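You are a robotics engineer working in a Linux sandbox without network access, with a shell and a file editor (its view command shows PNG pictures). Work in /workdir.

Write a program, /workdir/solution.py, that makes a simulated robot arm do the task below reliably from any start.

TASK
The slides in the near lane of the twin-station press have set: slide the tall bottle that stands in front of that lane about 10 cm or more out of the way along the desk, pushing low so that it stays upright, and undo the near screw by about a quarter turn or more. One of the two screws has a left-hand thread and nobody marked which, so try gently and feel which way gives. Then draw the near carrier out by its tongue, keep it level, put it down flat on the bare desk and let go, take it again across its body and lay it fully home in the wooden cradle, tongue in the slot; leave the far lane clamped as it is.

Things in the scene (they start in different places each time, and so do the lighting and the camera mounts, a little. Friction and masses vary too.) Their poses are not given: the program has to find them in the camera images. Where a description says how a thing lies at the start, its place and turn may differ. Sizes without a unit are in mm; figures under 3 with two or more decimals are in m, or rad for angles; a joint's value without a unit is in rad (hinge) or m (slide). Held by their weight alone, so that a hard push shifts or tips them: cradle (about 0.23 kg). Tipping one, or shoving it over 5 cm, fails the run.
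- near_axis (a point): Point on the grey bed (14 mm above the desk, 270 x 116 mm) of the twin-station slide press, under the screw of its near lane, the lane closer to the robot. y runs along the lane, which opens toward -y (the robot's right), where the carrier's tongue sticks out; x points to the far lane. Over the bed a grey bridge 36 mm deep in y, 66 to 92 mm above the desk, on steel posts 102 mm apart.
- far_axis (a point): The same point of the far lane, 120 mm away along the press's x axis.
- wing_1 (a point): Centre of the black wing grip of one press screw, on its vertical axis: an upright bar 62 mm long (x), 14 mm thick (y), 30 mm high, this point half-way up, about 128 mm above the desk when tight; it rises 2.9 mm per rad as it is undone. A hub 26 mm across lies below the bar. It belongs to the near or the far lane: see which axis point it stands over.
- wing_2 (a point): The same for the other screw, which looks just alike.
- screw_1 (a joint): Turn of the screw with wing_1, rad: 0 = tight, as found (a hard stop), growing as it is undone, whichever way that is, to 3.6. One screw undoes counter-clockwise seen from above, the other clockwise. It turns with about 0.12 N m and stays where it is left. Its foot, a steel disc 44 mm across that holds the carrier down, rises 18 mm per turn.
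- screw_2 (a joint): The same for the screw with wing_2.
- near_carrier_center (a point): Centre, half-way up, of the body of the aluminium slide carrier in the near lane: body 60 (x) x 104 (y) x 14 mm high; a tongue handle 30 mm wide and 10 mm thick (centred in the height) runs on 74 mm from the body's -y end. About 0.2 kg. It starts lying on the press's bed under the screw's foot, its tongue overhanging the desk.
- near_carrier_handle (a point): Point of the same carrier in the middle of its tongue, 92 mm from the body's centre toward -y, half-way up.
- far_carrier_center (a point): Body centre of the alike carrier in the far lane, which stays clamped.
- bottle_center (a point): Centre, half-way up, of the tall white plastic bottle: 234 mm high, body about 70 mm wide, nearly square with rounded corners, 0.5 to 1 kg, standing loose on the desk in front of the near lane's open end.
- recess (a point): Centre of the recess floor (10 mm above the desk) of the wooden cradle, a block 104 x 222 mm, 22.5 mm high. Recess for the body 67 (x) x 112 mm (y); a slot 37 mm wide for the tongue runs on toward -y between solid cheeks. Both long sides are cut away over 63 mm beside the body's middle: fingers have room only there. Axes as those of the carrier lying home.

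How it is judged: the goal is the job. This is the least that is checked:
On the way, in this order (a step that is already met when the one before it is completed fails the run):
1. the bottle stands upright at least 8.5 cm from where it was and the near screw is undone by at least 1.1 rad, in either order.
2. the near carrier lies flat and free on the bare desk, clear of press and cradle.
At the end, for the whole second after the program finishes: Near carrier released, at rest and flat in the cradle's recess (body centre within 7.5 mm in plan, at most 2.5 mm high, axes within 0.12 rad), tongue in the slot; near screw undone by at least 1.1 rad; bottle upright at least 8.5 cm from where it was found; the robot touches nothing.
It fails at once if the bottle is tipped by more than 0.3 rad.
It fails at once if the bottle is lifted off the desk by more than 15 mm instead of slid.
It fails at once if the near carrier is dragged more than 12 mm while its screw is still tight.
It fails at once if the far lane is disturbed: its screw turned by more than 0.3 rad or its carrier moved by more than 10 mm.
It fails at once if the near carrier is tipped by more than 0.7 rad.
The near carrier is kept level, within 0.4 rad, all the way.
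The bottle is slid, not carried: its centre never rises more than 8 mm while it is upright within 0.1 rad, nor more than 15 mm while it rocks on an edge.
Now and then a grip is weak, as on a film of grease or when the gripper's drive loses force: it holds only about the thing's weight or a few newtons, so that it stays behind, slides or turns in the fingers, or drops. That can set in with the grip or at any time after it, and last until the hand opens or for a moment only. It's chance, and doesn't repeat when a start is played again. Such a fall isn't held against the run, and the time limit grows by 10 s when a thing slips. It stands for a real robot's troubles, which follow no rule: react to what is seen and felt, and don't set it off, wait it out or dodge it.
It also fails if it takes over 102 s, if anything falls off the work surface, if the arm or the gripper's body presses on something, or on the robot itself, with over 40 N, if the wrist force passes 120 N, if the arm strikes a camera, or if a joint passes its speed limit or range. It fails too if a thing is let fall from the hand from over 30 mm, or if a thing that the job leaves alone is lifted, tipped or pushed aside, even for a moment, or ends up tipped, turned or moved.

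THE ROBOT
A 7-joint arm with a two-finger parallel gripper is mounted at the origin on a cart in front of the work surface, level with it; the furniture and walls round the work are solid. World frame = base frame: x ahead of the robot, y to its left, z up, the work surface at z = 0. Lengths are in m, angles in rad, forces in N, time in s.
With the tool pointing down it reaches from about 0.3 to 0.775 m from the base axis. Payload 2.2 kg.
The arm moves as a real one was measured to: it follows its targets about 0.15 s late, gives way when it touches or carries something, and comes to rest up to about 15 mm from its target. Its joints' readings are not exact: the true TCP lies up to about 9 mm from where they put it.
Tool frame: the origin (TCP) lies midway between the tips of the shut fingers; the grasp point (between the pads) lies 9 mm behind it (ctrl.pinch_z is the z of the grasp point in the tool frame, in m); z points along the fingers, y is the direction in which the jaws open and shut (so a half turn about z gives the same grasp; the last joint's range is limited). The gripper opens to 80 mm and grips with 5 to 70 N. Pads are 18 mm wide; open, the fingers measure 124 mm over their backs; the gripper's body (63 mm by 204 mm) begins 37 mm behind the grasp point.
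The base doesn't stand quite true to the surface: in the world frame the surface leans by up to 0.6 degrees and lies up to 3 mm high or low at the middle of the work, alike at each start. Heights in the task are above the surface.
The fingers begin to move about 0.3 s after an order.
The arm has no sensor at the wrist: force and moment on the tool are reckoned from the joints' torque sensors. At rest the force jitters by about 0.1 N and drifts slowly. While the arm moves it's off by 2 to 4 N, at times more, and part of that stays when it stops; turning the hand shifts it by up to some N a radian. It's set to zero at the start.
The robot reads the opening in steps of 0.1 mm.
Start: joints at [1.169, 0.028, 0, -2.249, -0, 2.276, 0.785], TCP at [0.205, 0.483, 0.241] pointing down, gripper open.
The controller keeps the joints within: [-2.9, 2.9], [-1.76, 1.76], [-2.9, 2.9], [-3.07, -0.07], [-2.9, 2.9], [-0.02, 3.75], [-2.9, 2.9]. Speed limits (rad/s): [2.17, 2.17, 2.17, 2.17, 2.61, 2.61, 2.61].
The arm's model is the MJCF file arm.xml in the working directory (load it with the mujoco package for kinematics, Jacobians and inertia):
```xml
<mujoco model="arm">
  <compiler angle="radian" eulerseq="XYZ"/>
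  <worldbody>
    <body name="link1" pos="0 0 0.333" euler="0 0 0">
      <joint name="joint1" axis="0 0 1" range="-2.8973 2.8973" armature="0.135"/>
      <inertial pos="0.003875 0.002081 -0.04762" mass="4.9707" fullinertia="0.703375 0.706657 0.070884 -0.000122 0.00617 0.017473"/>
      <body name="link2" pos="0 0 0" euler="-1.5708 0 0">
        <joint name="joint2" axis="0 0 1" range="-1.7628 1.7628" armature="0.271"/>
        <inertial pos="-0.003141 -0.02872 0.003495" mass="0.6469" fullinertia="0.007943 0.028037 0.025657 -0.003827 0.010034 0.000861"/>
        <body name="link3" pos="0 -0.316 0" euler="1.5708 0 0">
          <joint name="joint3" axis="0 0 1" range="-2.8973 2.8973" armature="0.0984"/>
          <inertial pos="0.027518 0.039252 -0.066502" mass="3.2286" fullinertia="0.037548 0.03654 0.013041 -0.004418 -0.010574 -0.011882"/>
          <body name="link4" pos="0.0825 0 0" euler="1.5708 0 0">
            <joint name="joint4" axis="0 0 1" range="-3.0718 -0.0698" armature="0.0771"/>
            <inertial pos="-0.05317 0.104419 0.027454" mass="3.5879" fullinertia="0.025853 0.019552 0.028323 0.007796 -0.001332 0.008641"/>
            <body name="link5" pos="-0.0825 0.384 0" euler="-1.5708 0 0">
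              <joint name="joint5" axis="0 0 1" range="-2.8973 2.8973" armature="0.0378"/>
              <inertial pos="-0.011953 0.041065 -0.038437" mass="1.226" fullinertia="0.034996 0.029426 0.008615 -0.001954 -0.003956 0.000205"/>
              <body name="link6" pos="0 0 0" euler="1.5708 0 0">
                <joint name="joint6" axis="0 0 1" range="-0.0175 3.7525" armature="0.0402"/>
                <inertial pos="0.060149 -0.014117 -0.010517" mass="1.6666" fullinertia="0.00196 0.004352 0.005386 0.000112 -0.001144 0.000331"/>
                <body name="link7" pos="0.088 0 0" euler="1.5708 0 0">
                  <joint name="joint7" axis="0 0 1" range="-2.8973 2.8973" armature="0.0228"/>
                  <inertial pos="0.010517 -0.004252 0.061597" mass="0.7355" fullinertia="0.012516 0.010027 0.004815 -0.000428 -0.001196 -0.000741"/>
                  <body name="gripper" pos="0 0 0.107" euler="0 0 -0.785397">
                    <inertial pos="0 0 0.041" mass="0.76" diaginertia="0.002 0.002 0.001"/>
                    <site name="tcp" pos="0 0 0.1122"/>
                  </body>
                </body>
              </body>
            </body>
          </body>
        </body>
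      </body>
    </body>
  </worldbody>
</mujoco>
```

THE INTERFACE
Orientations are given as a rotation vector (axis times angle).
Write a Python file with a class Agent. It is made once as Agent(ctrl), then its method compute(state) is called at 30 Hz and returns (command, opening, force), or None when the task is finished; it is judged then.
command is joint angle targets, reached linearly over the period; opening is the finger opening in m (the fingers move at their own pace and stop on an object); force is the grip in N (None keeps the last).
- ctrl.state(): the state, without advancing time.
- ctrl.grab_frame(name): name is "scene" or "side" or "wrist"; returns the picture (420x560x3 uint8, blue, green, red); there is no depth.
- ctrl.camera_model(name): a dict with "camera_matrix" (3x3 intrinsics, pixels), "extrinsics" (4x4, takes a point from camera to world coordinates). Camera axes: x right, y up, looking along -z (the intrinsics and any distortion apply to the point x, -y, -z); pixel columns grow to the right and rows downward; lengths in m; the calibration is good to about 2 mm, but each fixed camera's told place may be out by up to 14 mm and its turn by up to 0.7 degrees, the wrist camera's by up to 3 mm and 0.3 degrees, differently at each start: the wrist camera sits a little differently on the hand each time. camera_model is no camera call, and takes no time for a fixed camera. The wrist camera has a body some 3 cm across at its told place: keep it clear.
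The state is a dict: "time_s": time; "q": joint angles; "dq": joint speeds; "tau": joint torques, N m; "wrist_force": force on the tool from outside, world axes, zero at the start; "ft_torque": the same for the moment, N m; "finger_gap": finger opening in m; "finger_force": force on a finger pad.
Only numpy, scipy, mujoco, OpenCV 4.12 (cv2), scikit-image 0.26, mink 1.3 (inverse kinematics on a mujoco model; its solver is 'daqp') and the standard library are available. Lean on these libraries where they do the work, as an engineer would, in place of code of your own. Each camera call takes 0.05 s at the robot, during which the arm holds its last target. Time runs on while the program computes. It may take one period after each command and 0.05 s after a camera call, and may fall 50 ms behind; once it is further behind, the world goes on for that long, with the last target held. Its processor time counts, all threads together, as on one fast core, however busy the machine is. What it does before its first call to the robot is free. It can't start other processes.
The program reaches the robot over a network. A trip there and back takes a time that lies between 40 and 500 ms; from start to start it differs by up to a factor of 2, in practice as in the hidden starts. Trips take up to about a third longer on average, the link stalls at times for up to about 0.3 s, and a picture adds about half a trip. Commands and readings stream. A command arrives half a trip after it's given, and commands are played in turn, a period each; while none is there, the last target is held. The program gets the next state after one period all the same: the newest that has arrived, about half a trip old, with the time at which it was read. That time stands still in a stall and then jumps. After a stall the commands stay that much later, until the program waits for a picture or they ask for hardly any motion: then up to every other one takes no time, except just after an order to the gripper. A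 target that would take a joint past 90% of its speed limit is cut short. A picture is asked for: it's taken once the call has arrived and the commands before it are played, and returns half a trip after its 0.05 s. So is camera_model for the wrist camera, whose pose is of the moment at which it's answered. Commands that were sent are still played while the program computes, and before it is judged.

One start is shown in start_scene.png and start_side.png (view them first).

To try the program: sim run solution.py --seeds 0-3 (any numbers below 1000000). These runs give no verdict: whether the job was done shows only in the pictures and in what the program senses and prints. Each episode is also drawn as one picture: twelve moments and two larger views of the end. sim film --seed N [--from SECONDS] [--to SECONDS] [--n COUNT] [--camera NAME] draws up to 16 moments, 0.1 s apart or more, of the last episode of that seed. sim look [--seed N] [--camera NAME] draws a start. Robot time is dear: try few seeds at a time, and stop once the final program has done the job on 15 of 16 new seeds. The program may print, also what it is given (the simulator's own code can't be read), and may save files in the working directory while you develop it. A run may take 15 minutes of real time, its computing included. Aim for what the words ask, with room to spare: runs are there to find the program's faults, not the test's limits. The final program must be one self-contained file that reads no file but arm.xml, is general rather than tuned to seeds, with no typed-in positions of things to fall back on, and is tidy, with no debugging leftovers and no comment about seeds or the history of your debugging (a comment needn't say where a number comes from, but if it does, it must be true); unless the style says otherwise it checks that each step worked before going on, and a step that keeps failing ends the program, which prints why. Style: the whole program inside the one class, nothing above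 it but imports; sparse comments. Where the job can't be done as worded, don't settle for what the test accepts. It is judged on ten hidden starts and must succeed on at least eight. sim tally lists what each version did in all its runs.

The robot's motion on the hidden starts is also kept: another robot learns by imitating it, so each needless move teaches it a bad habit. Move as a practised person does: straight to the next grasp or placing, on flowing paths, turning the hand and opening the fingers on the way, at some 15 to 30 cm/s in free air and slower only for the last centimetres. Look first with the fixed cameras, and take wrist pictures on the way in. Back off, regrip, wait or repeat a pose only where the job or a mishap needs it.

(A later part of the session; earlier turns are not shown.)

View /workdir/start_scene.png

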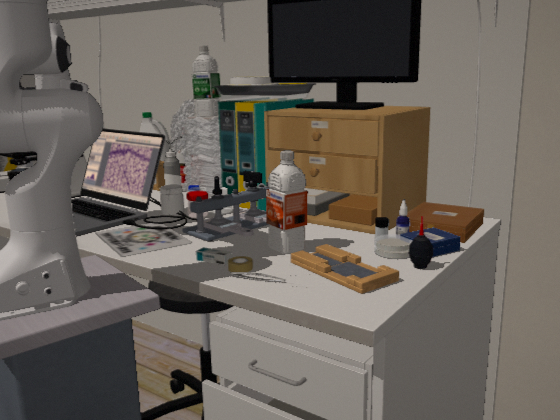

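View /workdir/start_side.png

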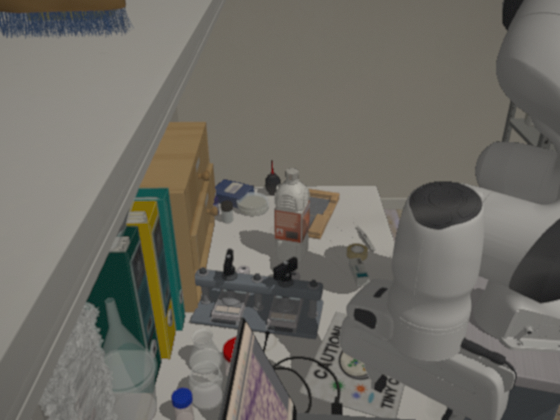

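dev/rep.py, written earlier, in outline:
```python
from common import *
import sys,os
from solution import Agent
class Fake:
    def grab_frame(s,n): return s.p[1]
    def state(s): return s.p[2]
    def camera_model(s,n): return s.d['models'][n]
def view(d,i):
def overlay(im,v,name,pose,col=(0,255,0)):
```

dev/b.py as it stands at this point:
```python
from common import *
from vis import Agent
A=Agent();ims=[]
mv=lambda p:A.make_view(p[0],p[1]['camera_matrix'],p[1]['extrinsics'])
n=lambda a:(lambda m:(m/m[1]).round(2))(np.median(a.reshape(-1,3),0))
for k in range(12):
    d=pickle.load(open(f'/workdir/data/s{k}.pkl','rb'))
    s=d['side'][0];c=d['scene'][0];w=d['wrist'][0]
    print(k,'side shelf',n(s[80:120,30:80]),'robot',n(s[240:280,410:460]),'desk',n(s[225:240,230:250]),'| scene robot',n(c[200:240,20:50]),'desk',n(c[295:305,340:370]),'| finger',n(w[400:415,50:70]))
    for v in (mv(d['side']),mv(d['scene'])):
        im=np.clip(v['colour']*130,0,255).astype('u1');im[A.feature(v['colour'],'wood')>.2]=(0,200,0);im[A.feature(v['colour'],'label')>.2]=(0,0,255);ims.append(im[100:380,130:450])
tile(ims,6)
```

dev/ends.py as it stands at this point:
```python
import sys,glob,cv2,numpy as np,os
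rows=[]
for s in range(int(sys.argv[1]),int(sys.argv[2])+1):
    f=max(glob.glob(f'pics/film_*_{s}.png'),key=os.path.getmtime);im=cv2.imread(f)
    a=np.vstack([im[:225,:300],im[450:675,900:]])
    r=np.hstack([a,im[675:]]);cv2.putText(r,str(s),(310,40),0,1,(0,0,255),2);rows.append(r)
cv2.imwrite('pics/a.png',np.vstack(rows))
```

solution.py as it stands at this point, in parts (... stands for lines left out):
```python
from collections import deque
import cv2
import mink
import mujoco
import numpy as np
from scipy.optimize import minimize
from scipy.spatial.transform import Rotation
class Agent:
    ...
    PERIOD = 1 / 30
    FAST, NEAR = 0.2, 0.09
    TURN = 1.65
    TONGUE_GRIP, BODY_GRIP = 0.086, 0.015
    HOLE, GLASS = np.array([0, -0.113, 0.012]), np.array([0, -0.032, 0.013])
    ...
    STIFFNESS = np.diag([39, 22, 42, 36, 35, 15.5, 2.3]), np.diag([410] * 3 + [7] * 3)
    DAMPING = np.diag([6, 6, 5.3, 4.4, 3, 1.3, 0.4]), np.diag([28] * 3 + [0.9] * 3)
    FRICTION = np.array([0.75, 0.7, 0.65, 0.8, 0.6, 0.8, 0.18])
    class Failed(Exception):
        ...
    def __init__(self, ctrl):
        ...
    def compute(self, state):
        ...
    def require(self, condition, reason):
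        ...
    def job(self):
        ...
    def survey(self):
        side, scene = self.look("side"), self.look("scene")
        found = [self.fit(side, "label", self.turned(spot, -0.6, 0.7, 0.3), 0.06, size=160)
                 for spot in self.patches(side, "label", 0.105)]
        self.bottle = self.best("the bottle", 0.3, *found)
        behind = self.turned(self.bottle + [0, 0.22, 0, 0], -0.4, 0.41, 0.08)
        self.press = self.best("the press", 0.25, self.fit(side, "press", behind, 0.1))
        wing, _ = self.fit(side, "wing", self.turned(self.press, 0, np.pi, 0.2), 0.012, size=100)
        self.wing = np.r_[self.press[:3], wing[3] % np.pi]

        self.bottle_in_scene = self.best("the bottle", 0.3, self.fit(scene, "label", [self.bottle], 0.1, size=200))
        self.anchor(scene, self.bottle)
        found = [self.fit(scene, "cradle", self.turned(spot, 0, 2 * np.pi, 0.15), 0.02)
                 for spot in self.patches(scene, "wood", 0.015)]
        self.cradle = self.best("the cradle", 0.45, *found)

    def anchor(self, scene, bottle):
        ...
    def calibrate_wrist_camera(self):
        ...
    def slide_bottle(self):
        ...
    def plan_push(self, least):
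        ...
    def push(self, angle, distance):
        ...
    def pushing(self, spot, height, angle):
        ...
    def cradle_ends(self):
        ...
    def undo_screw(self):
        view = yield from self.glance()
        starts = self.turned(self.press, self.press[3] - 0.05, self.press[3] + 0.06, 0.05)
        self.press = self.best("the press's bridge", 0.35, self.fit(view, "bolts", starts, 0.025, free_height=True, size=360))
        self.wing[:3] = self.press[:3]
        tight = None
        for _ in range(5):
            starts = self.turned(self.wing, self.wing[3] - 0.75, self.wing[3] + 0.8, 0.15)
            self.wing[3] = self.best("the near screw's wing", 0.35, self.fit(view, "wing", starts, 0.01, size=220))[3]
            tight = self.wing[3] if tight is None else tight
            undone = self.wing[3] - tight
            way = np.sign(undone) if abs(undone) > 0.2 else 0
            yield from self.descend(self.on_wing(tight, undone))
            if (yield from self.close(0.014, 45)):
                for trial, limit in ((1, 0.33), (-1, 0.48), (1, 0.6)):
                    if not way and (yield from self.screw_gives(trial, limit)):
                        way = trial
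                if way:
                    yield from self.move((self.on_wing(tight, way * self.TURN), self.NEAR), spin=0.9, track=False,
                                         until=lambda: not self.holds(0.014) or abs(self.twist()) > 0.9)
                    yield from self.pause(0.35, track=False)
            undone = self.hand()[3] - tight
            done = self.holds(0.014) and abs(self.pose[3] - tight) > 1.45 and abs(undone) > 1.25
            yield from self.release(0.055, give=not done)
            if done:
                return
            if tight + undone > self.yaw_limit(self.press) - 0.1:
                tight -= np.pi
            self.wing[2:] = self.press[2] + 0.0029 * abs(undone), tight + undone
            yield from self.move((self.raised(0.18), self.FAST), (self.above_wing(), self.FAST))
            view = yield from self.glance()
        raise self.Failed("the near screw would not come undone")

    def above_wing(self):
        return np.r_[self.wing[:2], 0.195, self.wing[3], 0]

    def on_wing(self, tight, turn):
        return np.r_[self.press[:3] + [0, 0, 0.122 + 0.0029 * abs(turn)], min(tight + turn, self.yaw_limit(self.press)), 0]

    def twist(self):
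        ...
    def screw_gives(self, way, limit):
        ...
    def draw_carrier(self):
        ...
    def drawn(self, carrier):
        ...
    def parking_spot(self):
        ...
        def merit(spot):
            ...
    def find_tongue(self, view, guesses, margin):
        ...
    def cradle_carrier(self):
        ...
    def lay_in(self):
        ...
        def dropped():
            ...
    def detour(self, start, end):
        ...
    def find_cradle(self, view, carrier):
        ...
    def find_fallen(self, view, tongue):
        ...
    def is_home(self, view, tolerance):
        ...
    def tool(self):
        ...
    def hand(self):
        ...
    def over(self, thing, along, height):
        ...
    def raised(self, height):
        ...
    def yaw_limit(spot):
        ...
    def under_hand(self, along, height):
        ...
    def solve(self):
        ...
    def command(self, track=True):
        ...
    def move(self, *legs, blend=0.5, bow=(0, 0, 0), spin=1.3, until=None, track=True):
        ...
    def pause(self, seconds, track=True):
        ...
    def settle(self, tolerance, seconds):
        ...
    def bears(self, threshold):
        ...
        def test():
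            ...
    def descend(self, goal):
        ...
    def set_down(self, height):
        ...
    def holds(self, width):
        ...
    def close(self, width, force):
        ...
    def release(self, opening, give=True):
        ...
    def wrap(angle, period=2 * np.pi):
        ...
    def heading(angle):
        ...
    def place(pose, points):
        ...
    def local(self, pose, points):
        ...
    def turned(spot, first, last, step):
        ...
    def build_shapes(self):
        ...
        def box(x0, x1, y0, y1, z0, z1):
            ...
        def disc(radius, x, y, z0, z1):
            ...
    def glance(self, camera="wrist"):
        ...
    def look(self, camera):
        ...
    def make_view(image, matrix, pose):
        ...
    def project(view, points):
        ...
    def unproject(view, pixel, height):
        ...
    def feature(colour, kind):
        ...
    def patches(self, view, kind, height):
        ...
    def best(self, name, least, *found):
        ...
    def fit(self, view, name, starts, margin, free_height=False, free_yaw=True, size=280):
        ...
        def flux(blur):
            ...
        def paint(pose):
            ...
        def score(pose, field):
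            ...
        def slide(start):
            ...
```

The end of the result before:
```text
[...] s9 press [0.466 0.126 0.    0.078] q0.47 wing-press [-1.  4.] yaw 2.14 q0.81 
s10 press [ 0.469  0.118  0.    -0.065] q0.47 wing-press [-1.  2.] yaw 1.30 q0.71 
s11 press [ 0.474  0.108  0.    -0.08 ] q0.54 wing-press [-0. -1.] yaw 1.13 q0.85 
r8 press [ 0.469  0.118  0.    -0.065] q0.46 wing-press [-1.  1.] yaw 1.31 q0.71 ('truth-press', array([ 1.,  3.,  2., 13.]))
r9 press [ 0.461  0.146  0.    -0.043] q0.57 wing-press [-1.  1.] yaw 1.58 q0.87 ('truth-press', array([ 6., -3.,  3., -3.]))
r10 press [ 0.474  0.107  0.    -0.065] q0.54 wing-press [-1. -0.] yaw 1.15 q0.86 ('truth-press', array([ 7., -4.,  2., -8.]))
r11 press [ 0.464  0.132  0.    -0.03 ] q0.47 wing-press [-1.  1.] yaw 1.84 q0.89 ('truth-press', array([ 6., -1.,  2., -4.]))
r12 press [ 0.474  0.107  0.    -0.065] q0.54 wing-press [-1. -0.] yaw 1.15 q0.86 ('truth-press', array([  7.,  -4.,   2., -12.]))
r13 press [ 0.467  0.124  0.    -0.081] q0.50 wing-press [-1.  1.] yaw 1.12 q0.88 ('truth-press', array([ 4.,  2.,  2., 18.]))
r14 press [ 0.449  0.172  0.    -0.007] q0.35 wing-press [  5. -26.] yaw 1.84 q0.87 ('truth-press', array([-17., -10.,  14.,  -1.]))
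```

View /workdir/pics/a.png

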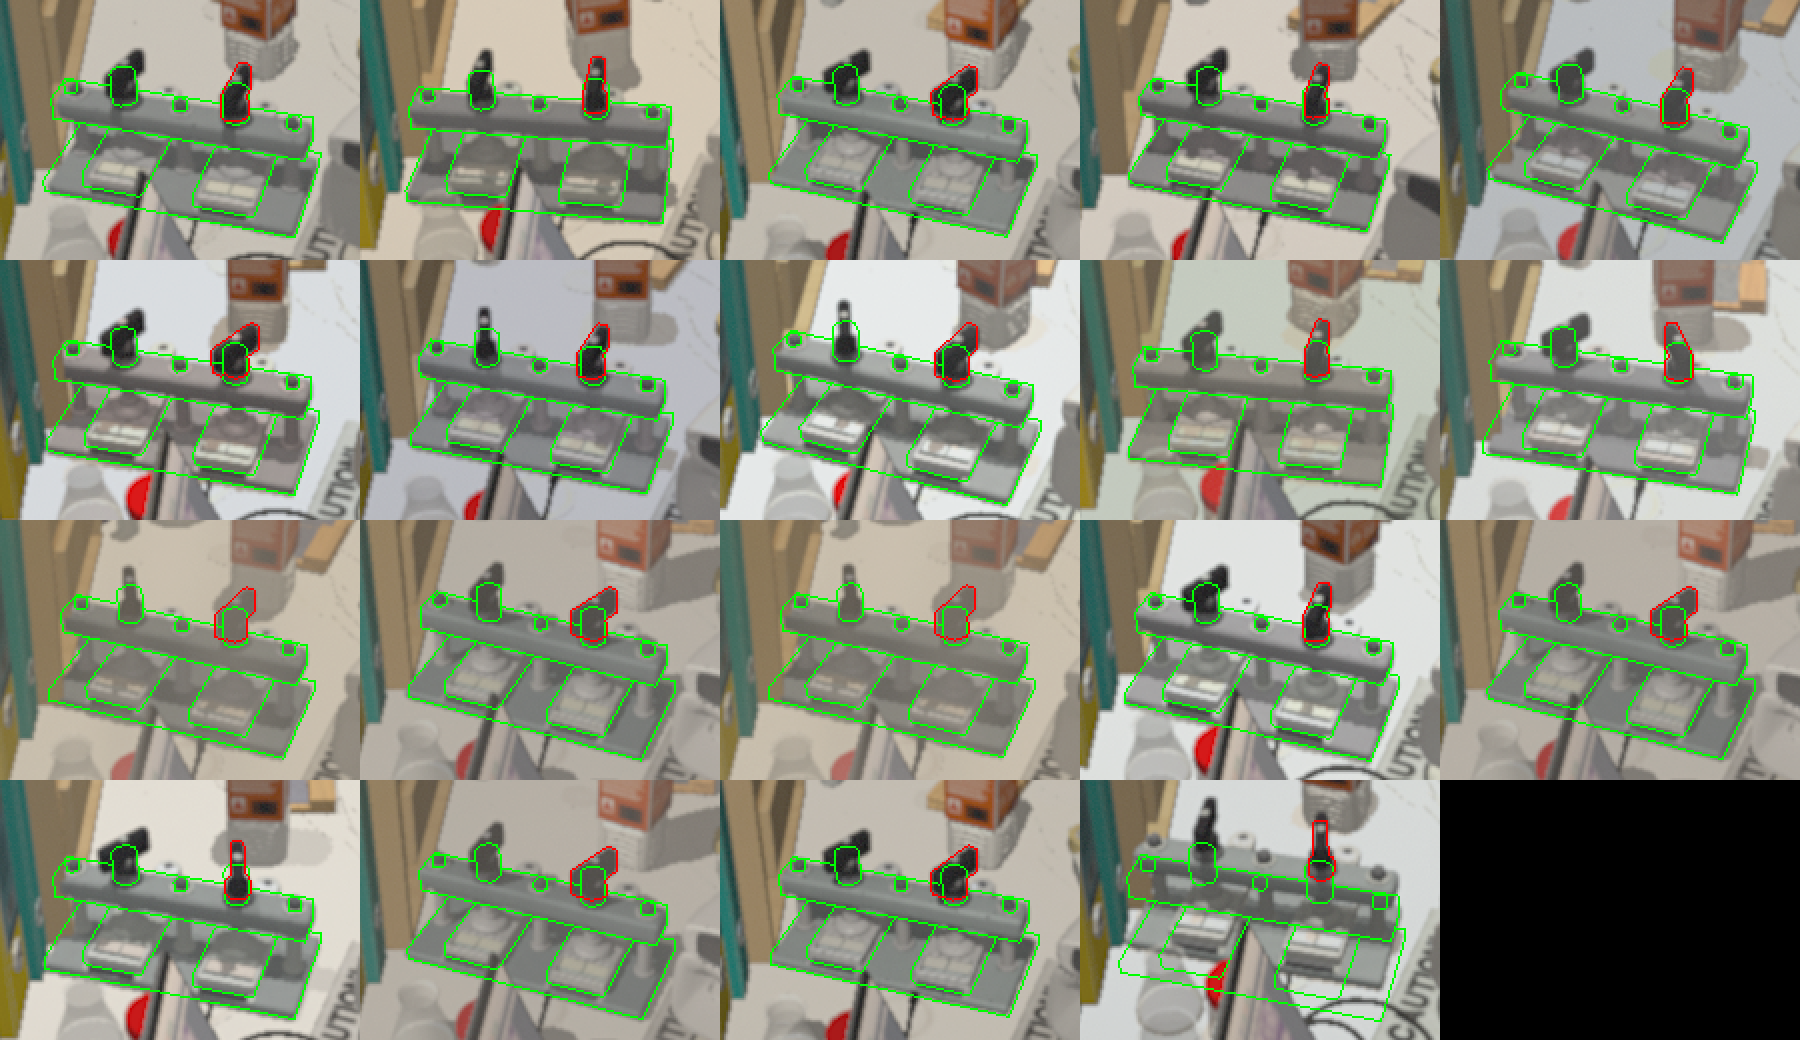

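```bash
cd /workdir && python - <<'E'
s=open('solution.py').read()
old=s[s.index('        self.press = self.best("the press", 0.25'):s.index('\n        self.bottle_in_scene =')]
new='''        press = self.best("the press", 0.25, self.fit(side, "press", behind, 0.1))
        wing = self.best("the near screw's wing", 0.4, self.fit(side, "wing", self.turned(press, 0, np.pi, 0.2), 0.04, size=150))
        self.press, self.wing = np.r_[wing[:3], press[3]], np.r_[wing[:3], wing[3] % np.pi]
'''
open('solution.py','w').write(s.replace(old,new))
E
cat > dev/stress.py <<'E'
from rep import *
rng=np.random.default_rng(0)
sides=[(f's{k}',*pickle.load(open(f'data/s{k}.pkl','rb'))['side'][:2]) for k in range(12)]+[(f'r{k}',load(k)['pics'][0][1],load(k)['models']['side']) for k in (9,11,14)]
for tag,img,m in sides:
    side=A.make_view(img,m['camera_matrix'],m['extrinsics'])
    b=A.best('b',.3,*[A.fit(side,"label",A.turned(s,-0.6,0.7,0.3),0.06,size=160) for s in A.patches(side,"label",0.105)])
    p,q=A.fit(side,'press',A.turned(b+[0,.22,0,0],-.4,.41,.08),.1)
    w,qw=A.fit(side,'wing',A.turned(p,0,np.pi,.2),.012,size=100)
    R=[A.fit(side,'wing',A.turned(w+np.r_[rng.uniform(-1,1,2)*[.012,.04],0,0],0,np.pi,.2),.04,size=150) for _ in range(10)]
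    e=np.array([np.r_[(r[0]-w)[:2]*1000,A.wrap(r[0][3]-w[3],np.pi)] for r in R]);print(tag,np.abs(e).max(0).round(2),'%.2f'%min(r[1] for r in R))
for k in range(8,15):
    d=load(k);f=[x for x in d['fits'] if x[2]=='bolts'][0];v=view(d,f[0])
    t=f[6] if k<14 else A.fit(v,'bolts',A.turned(f[3][1]+[.005,-.026,0,0],-.05,.06,.05),.025,free_height=True,size=360)[0]
    for mg,sz in((.025,360),(.035,400)):
        R=[]
        for _ in range(20):
            p=t*[1,1,0,1]+rng.uniform(-1,1,4)*[.022,.022,0,.05];R.append(A.fit(v,'bolts',A.turned(p,p[3]-.05,p[3]+.06,.05),mg,free_height=True,size=sz))
        e=np.array([r[0]-t for r in R])*1000;print(k,mg,t.round(4),np.abs(e).max(0).round(1),'%.2f'%min(r[1] for r in R),(np.abs(e[:,:3]).max(1)>2).sum())
E
python dev/stress.py; sim look --seed 200 --camera side; ls -t pics | head -3
```

```text
s0 [1.75 6.55 0.03] 0.83
s1 [2.01 6.43 0.04] 0.83
s2 [0.75 2.26 0.05] 0.87
s3 [1.23 7.71 0.04] 0.78
s4 [1.39 5.13 0.04] 0.82
s5 [0.82 1.17 0.05] 0.79
s6 [1.42 4.87 0.04] 0.85
s7 [1.09 1.34 0.04] 0.86
s8 [1.12 4.77 0.04] 0.77
s9 [1.29 5.8  0.04] 0.70
s10 [0.98 1.53 0.03] 0.70
s11 [0.63 2.26 0.06] 0.84
r9 [1.62 6.33 0.04] 0.81
r11 [1.58 5.75 0.03] 0.79
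r14 [ 3.41 14.14  0.02] 0.77
8 0.025 [ 0.4685  0.0932  0.0017 -0.0513] [0.2 0.3 0.7 7.3] 0.69 0
8 0.035 [ 0.4685  0.0932  0.0017 -0.0513] [0.2 0.3 0.5 4.5] 0.69 0
9 0.025 [ 0.4549  0.1405  0.0025 -0.0462] [0.2 0.2 0.7 2.6] 0.72 0
9 0.035 [ 0.4549  0.1405  0.0025 -0.0462] [0.2 0.2 0.7 2.3] 0.72 0
10 0.025 [ 0.453   0.1135  0.0022 -0.073 ] [52.1  7.1 11.3 46.9] 0.28 3
10 0.035 [ 0.453   0.1135  0.0022 -0.073 ] [ 52.8  24.7  10.7 105.9] 0.29 8
11 0.025 [ 0.4675  0.134   0.0018 -0.0338] [0.3 0.4 1.  5.2] 0.67 0
11 0.035 [ 0.4675  0.134   0.0018 -0.0338] [0.2 0.3 0.9 4.9] 0.67 0
12 0.025 [ 0.4528  0.1131  0.0015 -0.0767] [50.6  6.6  9.8 47.1] 0.28 3
12 0.035 [ 0.4528  0.1131  0.0015 -0.0767] [52.9 25.9  4.1 89.6] 0.29 7
13 0.025 [ 0.4552  0.0993  0.0019 -0.0622] [65.7 31.2 12.4 88.9] 0.19 6
13 0.035 [ 0.4552  0.0993  0.0019 -0.0622] [50.9 29.  16.5 94.2] 0.20 6
14 0.025 [0.4632 0.139  0.0039 0.0219] [30.1 34.9 10.1 31. ] 0.29 2
14 0.035 [0.4632 0.139  0.0039 0.0219] [0.1 0.4 0.7 3.7] 0.74 0
picture: /workdir/pics/look_6.png
look_6.png
a.png
b.png
```

```bash
cd /workdir && python - <<'E'
s=open('solution.py').read()
old=s[s.index('        starts = self.turned(self.press, self.press[3] - 0.05'):s.index('            tight = self.wing[3] if tight is None')]
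new='''        starts = self.turned(self.find_wing(view, 0.03), self.press[3] - 0.05, self.press[3] + 0.06, 0.05)
        self.press = self.best("the press's bridge", 0.35, self.fit(view, "bolts", starts, 0.012, free_height=True, size=320))
        self.wing[:3] = self.press[:3]
        tight = None
        for _ in range(5):
            self.wing[3] = self.find_wing(view, 0.01)[3]
'''
s=s.replace(old,new).replace('''    def above_wing(self):''','''    def find_wing(self, view, margin):
        starts = self.turned(self.wing, self.wing[3] - 0.75, self.wing[3] + 0.8, 0.15)
        return self.best("the near screw's wing", 0.35, self.fit(view, "wing", starts, margin, size=220))

    def above_wing(self):''').replace('0.04, size=150','0.04, size=180')
open('solution.py','w').write(s)
t=open('dev/stress.py').read().replace('.04,size=150','.04,size=180')
t=t[:t.index('    for mg,sz')]+'''    R=[];W=[]
    for _ in range(40):
        p=t*[1,1,0,1]+rng.uniform(-1,1,4)*[.025,.025,0,.07];A.wing=np.r_[p[:3],d['pics'][f[0]][3][3]+rng.uniform(-.3,.3)];w=A.find_wing(v,.03);W.append((w-t)[:2]*1000)
        R.append(A.fit(v,'bolts',A.turned(w,p[3]-.05,p[3]+.06,.05),.012,free_height=True,size=320))
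    e=np.array([r[0]-t for r in R])*1000;print(k,np.abs(W).max(0).round(1),np.abs(e).max(0).round(1),e.mean(0).round(1),'%.2f'%min(r[1] for r in R),(np.abs(e[:,:3]).max(1)>2).sum())
'''
open('dev/stress.py','w').write(t)
E
python dev/stress.py; python -c "
import cv2;print(cv2.imread('pics/look_6.png').shape)"
```

```text
s0 [1.82 6.63 0.01] 0.83
s1 [1.37 3.83 0.04] 0.85
s2 [0.56 1.28 0.04] 0.88
s3 [0.42 1.05 0.02] 0.85
s4 [1.   1.5  0.03] 0.86
s5 [1.   1.08 0.04] 0.80
s6 [0.36 0.64 0.03] 0.90
s7 [0.9  1.23 0.01] 0.87
s8 [0.41 3.79 0.03] 0.79
s9 [1.91 5.22 0.02] 0.72
s10 [0.69 1.43 0.02] 0.71
s11 [0.87 0.9  0.02] 0.85
r9 [1.53 6.   0.03] 0.81
r11 [0.74 1.53 0.03] 0.87
r14 [ 3.33 14.43  0.02] 0.77
8 [1.8 1. ] [0.2 0.4 0.6 5.4] [-0.  -0.   0.2  3. ] 0.70 0
9 [1.6 1.4] [0.2 0.3 0.8 2.7] [-0.  -0.1 -0.5 -0.5] 0.73 0
10 [2.1 1.1] [0.3 0.4 0.7 3.5] [ 0.1 -0.2 -0.4 -1.7] 0.74 0
11 [1.4 1.2] [0.3 0.4 1.  5.7] [-0.2  0.2  0.5  1.6] 0.68 0
12 [2.2 1.1] [0.3 0.4 1.  4.4] [0.  0.2 0.5 1.9] 0.74 0
13 [2.2 0.9] [0.2 0.4 0.6 4.3] [-0.  -0.1 -0.1 -1.2] 0.74 0
14 [0.8 3.1] [0.1 0.4 0.8 3. ] [-0.  -0.1 -0.2 -0.2] 0.75 0
(420, 560, 3)
```

```bash
cd /workdir && cat > dev/stress2.py <<'E'
from rep import *
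rng=np.random.default_rng(0)
for k in range(8,15):
    d=load(k);out=[]
    for i,o,name,st,a,kw,pose,q,valid in d['fits']:
        if i<3 or name in('bolts','wing') or q<.3: continue
        v=view(d,i);v['origin']=o;v['valid']=np.unpackbits(valid).reshape(420,560).astype('f4')
        amp={'label':.025,'cradle':.015,'hole':.008,'carrier':.004,'glass':.004}[name];bad=0;mq=1;E=[]
        for _ in range(16):
            dd=np.r_[rng.uniform(-amp,amp,2),0,rng.uniform(-.05,.05)*(name=='cradle')]
            p,qq=A.fit(v,name,list(st+dd),*a,**kw);E.append(np.abs(p-pose)[:3].max()*1000);mq=min(mq,qq)
        out.append(f'{name}{i}: {max(E):.1f}mm q{mq:.2f}')
    print(k,' | '.join(out))
E
python dev/stress2.py
```

```bash
cd /workdir && mkdir -p data/look && for s in $(seq 200 223); do for c in side scene; do f=$(sim look --seed $s --camera $c | sed -n 's/^picture: //p'); mv $f data/look/${c}_$s.png; done; done; cat > dev/surv2.py <<'E'
from rep import *
S=[pickle.load(open(f'data/s{k}.pkl','rb')) for k in range(12)]
def edge(i): g=cv2.GaussianBlur(cv2.Canny(i,40,100).astype('f4'),(0,0),4);return (g-g.mean())/g.std()
class C:
    def grab_frame(s,n): return s.im[n]
    def state(s): return S[0]['st']
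    def camera_model(s,n): e=edge(s.im[n]);return max(S,key=lambda d:(edge(d[n][0])*e).mean())[n][1]
c=A.ctrl=C();fit=A.fit;ims=[]
for s in range(200,224):
    c.im={n:cv2.imread(f'data/look/{n}_{s}.png') for n in('side','scene')};L=[]
    def f(v,n,*a,**k):
        r=fit(v,n,*a,**k);L.append((dict(v,origin=v['origin'].copy()),n,*r));return r
    A.fit=f
    try: A.survey()
    except A.Failed as e: print('FAIL',e)
    print(s,' '.join(f'{n}:{q:.2f}' for _,n,_,q in L),A.press.round(3),A.wing[3].round(2),A.cradle.round(2))
    o={n:c.im[n].copy() for n in c.im}
    for v,n,p,q in L: overlay(o['side' if v['colour'] is L[0][0]['colour'] else 'scene'],v,n,p,(0,0,255) if n=='wing' else (0,255,0))
    ims.append(np.hstack([o['side'][120:360,160:360],o['scene'][110:350,220:420]]))
tile(ims,4)
E
python dev/surv2.py
```

View /workdir/pics/a.png

```text
8 label3: 1.1mm q0.44 | cradle3: 0.3mm q0.71 | label4: 1.5mm q0.73 | hole6: 0.3mm q0.73 | hole7: 0.1mm q0.95 | carrier8: 0.3mm q0.38 | cradle8: 0.4mm q0.70 | hole9: 0.1mm q0.85 | cradle9: 0.2mm q0.68
9 label3: 1.4mm q0.44 | cradle3: 0.8mm q0.72 | label4: 1.9mm q0.74 | hole6: 0.2mm q0.75 | hole7: 0.2mm q0.95 | carrier8: 0.3mm q0.52 | cradle8: 0.5mm q0.70 | hole9: 0.2mm q0.88 | cradle9: 0.8mm q0.67
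10 label3: 1.2mm q0.47 | cradle3: 0.6mm q0.73 | label4: 1.4mm q0.72 | hole6: 0.2mm q0.72 | hole7: 0.2mm q0.92 | carrier8: 1.0mm q0.44 | cradle8: 0.4mm q0.67 | hole9: 0.1mm q0.85 | cradle9: 0.6mm q0.66
11 label3: 0.5mm q0.49 | cradle3: 0.6mm q0.64 | label4: 2.8mm q0.74 | hole6: 0.1mm q0.72 | hole7: 0.2mm q0.94 | carrier8: 0.2mm q0.61 | cradle8: 0.3mm q0.70 | hole9: 0.2mm q0.86 | cradle9: 0.7mm q0.69
12 label3: 5.8mm q0.30 | cradle3: 0.5mm q0.74 | label4: 1.3mm q0.75 | hole7: 0.2mm q0.72 | hole8: 9.0mm q0.71 | hole8: 0.2mm q0.77 | hole9: 0.1mm q0.95 | hole10: 0.0mm q0.82 | glass10: 0.4mm q0.77 | carrier11: 4.1mm q0.38 | cradle11: 0.3mm q0.68 | hole12: 0.1mm q0.86 | cradle12: 0.3mm q0.67
13 label3: 0.9mm q0.47 | cradle3: 0.5mm q0.71 | label4: 1.3mm q0.73 | hole6: 0.2mm q0.73 | hole7: 14.4mm q0.36 | hole7: 0.4mm q0.69 | hole8: 0.1mm q0.93 | carrier9: 2.3mm q0.36 | cradle9: 0.3mm q0.70 | hole10: 0.3mm q0.90 | glass10: 0.9mm q0.64 | cradle10: 0.8mm q0.60 | carrier11: 0.3mm q0.47 | cradle11: 0.3mm q0.70 | hole12: 0.3mm q0.85 | cradle12: 0.2mm q0.69
14 label3: 0.6mm q0.49 | cradle3: 0.6mm q0.74 | label4: 4.4mm q0.75
```

```text
200 label:0.60 press:0.51 wing:0.90 label:0.74 cradle:0.82 [ 0.452  0.155  0.    -0.111] 1.53 [ 0.44 -0.29  0.    3.24]
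201 label:0.58 press:0.42 wing:0.83 label:0.73 cradle:0.85 [0.465 0.146 0.    0.044] 1.78 [ 0.5  -0.26  0.    3.17]
202 label:0.69 press:0.58 wing:0.86 label:0.73 cradle:0.79 [0.45  0.124 0.    0.04 ] 1.86 [ 0.51 -0.34 -0.    3.12]
203 label:0.72 press:0.56 wing:0.90 label:0.72 cradle:0.72 [ 0.465  0.084  0.    -0.044] 1.57 [ 0.44 -0.41  0.    2.89]
204 label:0.68 press:0.47 wing:0.87 label:0.75 cradle:0.85 [ 0.45   0.182  0.    -0.016] 1.41 [ 0.52 -0.29  0.    3.17]
205 label:0.73 press:0.47 wing:0.89 label:0.72 cradle:0.84 [0.466 0.125 0.    0.008] 1.17 [ 0.49 -0.33  0.    3.08]
206 label:0.67 press:0.50 wing:0.82 label:0.71 cradle:0.76 [0.451 0.159 0.    0.087] 1.6 [ 0.51 -0.32  0.    2.97]
207 label:0.71 press:0.51 wing:0.87 label:0.73 cradle:0.71 [0.453 0.098 0.    0.067] 1.68 [ 0.49 -0.3  -0.    2.96]
208 label:0.77 press:0.53 wing:0.89 label:0.72 cradle:0.82 [0.459 0.125 0.    0.047] 2.03 [ 0.5  -0.33  0.    3.23]
209 label:0.66 press:0.52 wing:0.86 label:0.71 cradle:0.79 [ 0.457  0.111  0.    -0.04 ] 2.01 [ 0.53 -0.37 -0.    3.31]
210 label:0.58 press:0.39 wing:0.77 label:0.72 cradle:0.79 [0.457 0.186 0.    0.085] 2.04 [ 0.5  -0.24  0.    3.32]
211 label:0.70 press:0.47 wing:0.79 label:0.69 cradle:0.77 [0.434 0.136 0.    0.023] 1.72 [ 0.43 -0.28  0.    3.32]
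212 label:0.69 press:0.57 wing:0.77 label:0.74 cradle:0.76 [0.471 0.092 0.    0.089] 2.16 [ 0.5  -0.3   0.    3.08]
213 label:0.75 press:0.48 wing:0.74 label:0.71 cradle:0.79 [ 0.473  0.146  0.    -0.084] 1.19 [ 0.47 -0.3   0.    3.06]
214 label:0.60 press:0.55 wing:0.81 label:0.70 cradle:0.78 [0.425 0.041 0.    0.203] 1.51 [ 0.43 -0.38  0.    3.03]
215 label:0.56 press:0.44 wing:0.72 label:0.74 cradle:0.81 [0.474 0.125 0.    0.11 ] 1.85 [ 0.49 -0.26 -0.    3.25]
216 label:0.63 press:0.48 wing:0.69 label:0.72 cradle:0.83 [0.464 0.155 0.    0.056] 1.57 [ 0.51 -0.28  0.    3.28]
217 label:0.67 press:0.53 wing:0.88 label:0.76 cradle:0.85 [0.474 0.143 0.    0.038] 1.83 [ 0.46 -0.35  0.    2.98]
218 label:0.68 press:0.52 wing:0.85 label:0.73 cradle:0.85 [0.478 0.153 0.    0.036] 1.62 [ 0.49 -0.34  0.    3.14]
219 label:0.66 press:0.51 wing:0.80 label:0.70 cradle:0.66 [0.45  0.103 0.    0.136] 1.1 [ 0.41 -0.36 -0.    2.98]
220 label:0.69 press:0.56 wing:0.81 label:0.73 cradle:0.81 [0.468 0.11  0.    0.146] 1.44 [ 0.53 -0.34  0.    3.28]
221 label:0.66 press:0.48 wing:0.80 label:0.72 cradle:0.81 [0.44  0.128 0.    0.031] 1.38 [ 0.41 -0.35  0.    3.  ]
222 label:0.70 press:0.54 wing:0.89 label:0.71 cradle:0.71 [0.455 0.099 0.    0.107] 1.81 [ 0.48 -0.38  0.    3.21]
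223 label:0.68 press:0.52 wing:0.83 label:0.71 cradle:0.22 cradle:0.78 [ 0.482  0.131  0.    -0.011] 1.94 [ 0.48 -0.34  0.    3.21]
```

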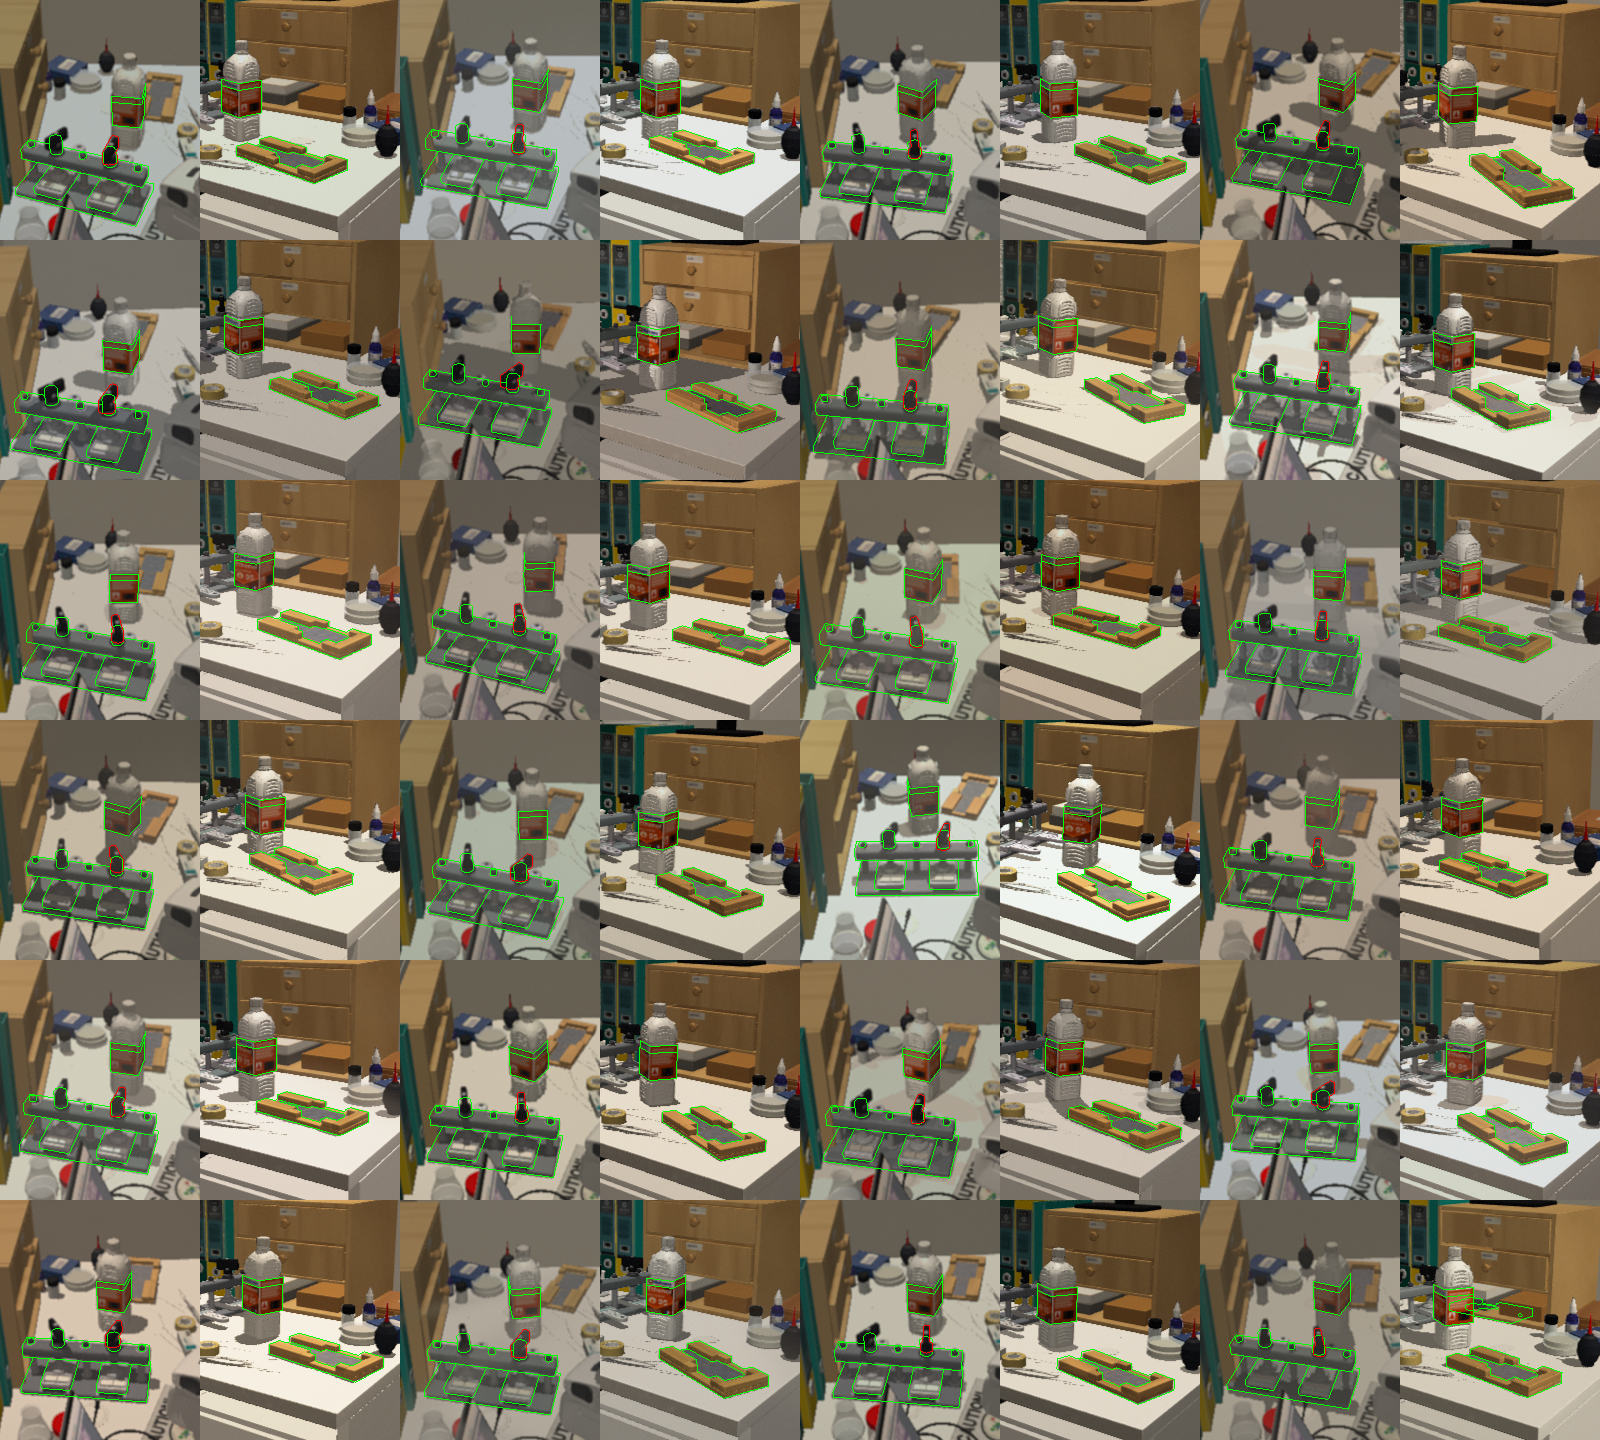

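```bash
cd /workdir && grep -n "find_wing" solution.py; sim run solution.py --seeds 105; sim run solution.py --seeds 108-111; sim tally | tail -1; sed -i "s/cv2.imwrite('pics\/a.png',np.vstack(rows))/cv2.imwrite('pics\/a.png',cv2.resize(np.vstack(rows),None,fx=.75,fy=.75,interpolation=cv2.INTER_AREA))/" dev/ends.py; python dev/ends.py 108 111
```

View /workdir/pics/a.png

```text
178:        starts = self.turned(self.find_wing(view, 0.03), self.press[3] - 0.05, self.press[3] + 0.06, 0.05)
183:            self.wing[3] = self.find_wing(view, 0.01)[3]
208:    def find_wing(self, view, margin):
seed 105: ran (37.2 s, 0.52 s of it while the program computed)
  peaks (forces smoothed over 0.04 s; joint_speed as a share of its limit): {'wrist_N': 10.67, 'joint_speed': 0.75}
  printed:
    Done: the bottle is aside, the near screw undone and its carrier home.
seed 105 drawn, picture: /workdir/pics/film_37_105.png
1 run
seed 108: ran (41.88 s, 0.45 s of it while the program computed)
  peaks (forces smoothed over 0.04 s; joint_speed as a share of its limit): {'wrist_N': 9.5, 'joint_speed': 0.75}
  printed:
    Done: the bottle is aside, the near screw undone and its carrier home.
seed 109: ran (38.06 s, 0.45 s of it while the program computed)
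  peaks (forces smoothed over 0.04 s; joint_speed as a share of its limit): {'wrist_N': 10.97, 'joint_speed': 0.75}
  printed:
    Done: the bottle is aside, the near screw undone and its carrier home.
seed 110: ran (39.63 s, 0.48 s of it while the program computed)
  peaks (forces smoothed over 0.04 s; joint_speed as a share of its limit): {'wrist_N': 7.95, 'joint_speed': 0.75}
  printed:
    Done: the bottle is aside, the near screw undone and its carrier home.
seed 111: ran (38.18 s, 0.47 s of it while the program computed)
  peaks (forces smoothed over 0.04 s; joint_speed as a share of its limit): {'wrist_N': 7.83, 'joint_speed': 0.75}
  printed:
    Done: the bottle is aside, the near screw undone and its carrier home.
seed 108 drawn, picture: /workdir/pics/film_41_108.png
seed 109 drawn, picture: /workdir/pics/film_41_109.png
seed 110 drawn, picture: /workdir/pics/film_41_110.png
seed 111 drawn, picture: /workdir/pics/film_41_111.png
4 run
version 12, solution.py as it stands: 5 runs, on seeds 105,108-111; peak wrist force 11 N, highest fall 1 mm, largest shift of a thing to be left alone 0 mm
```

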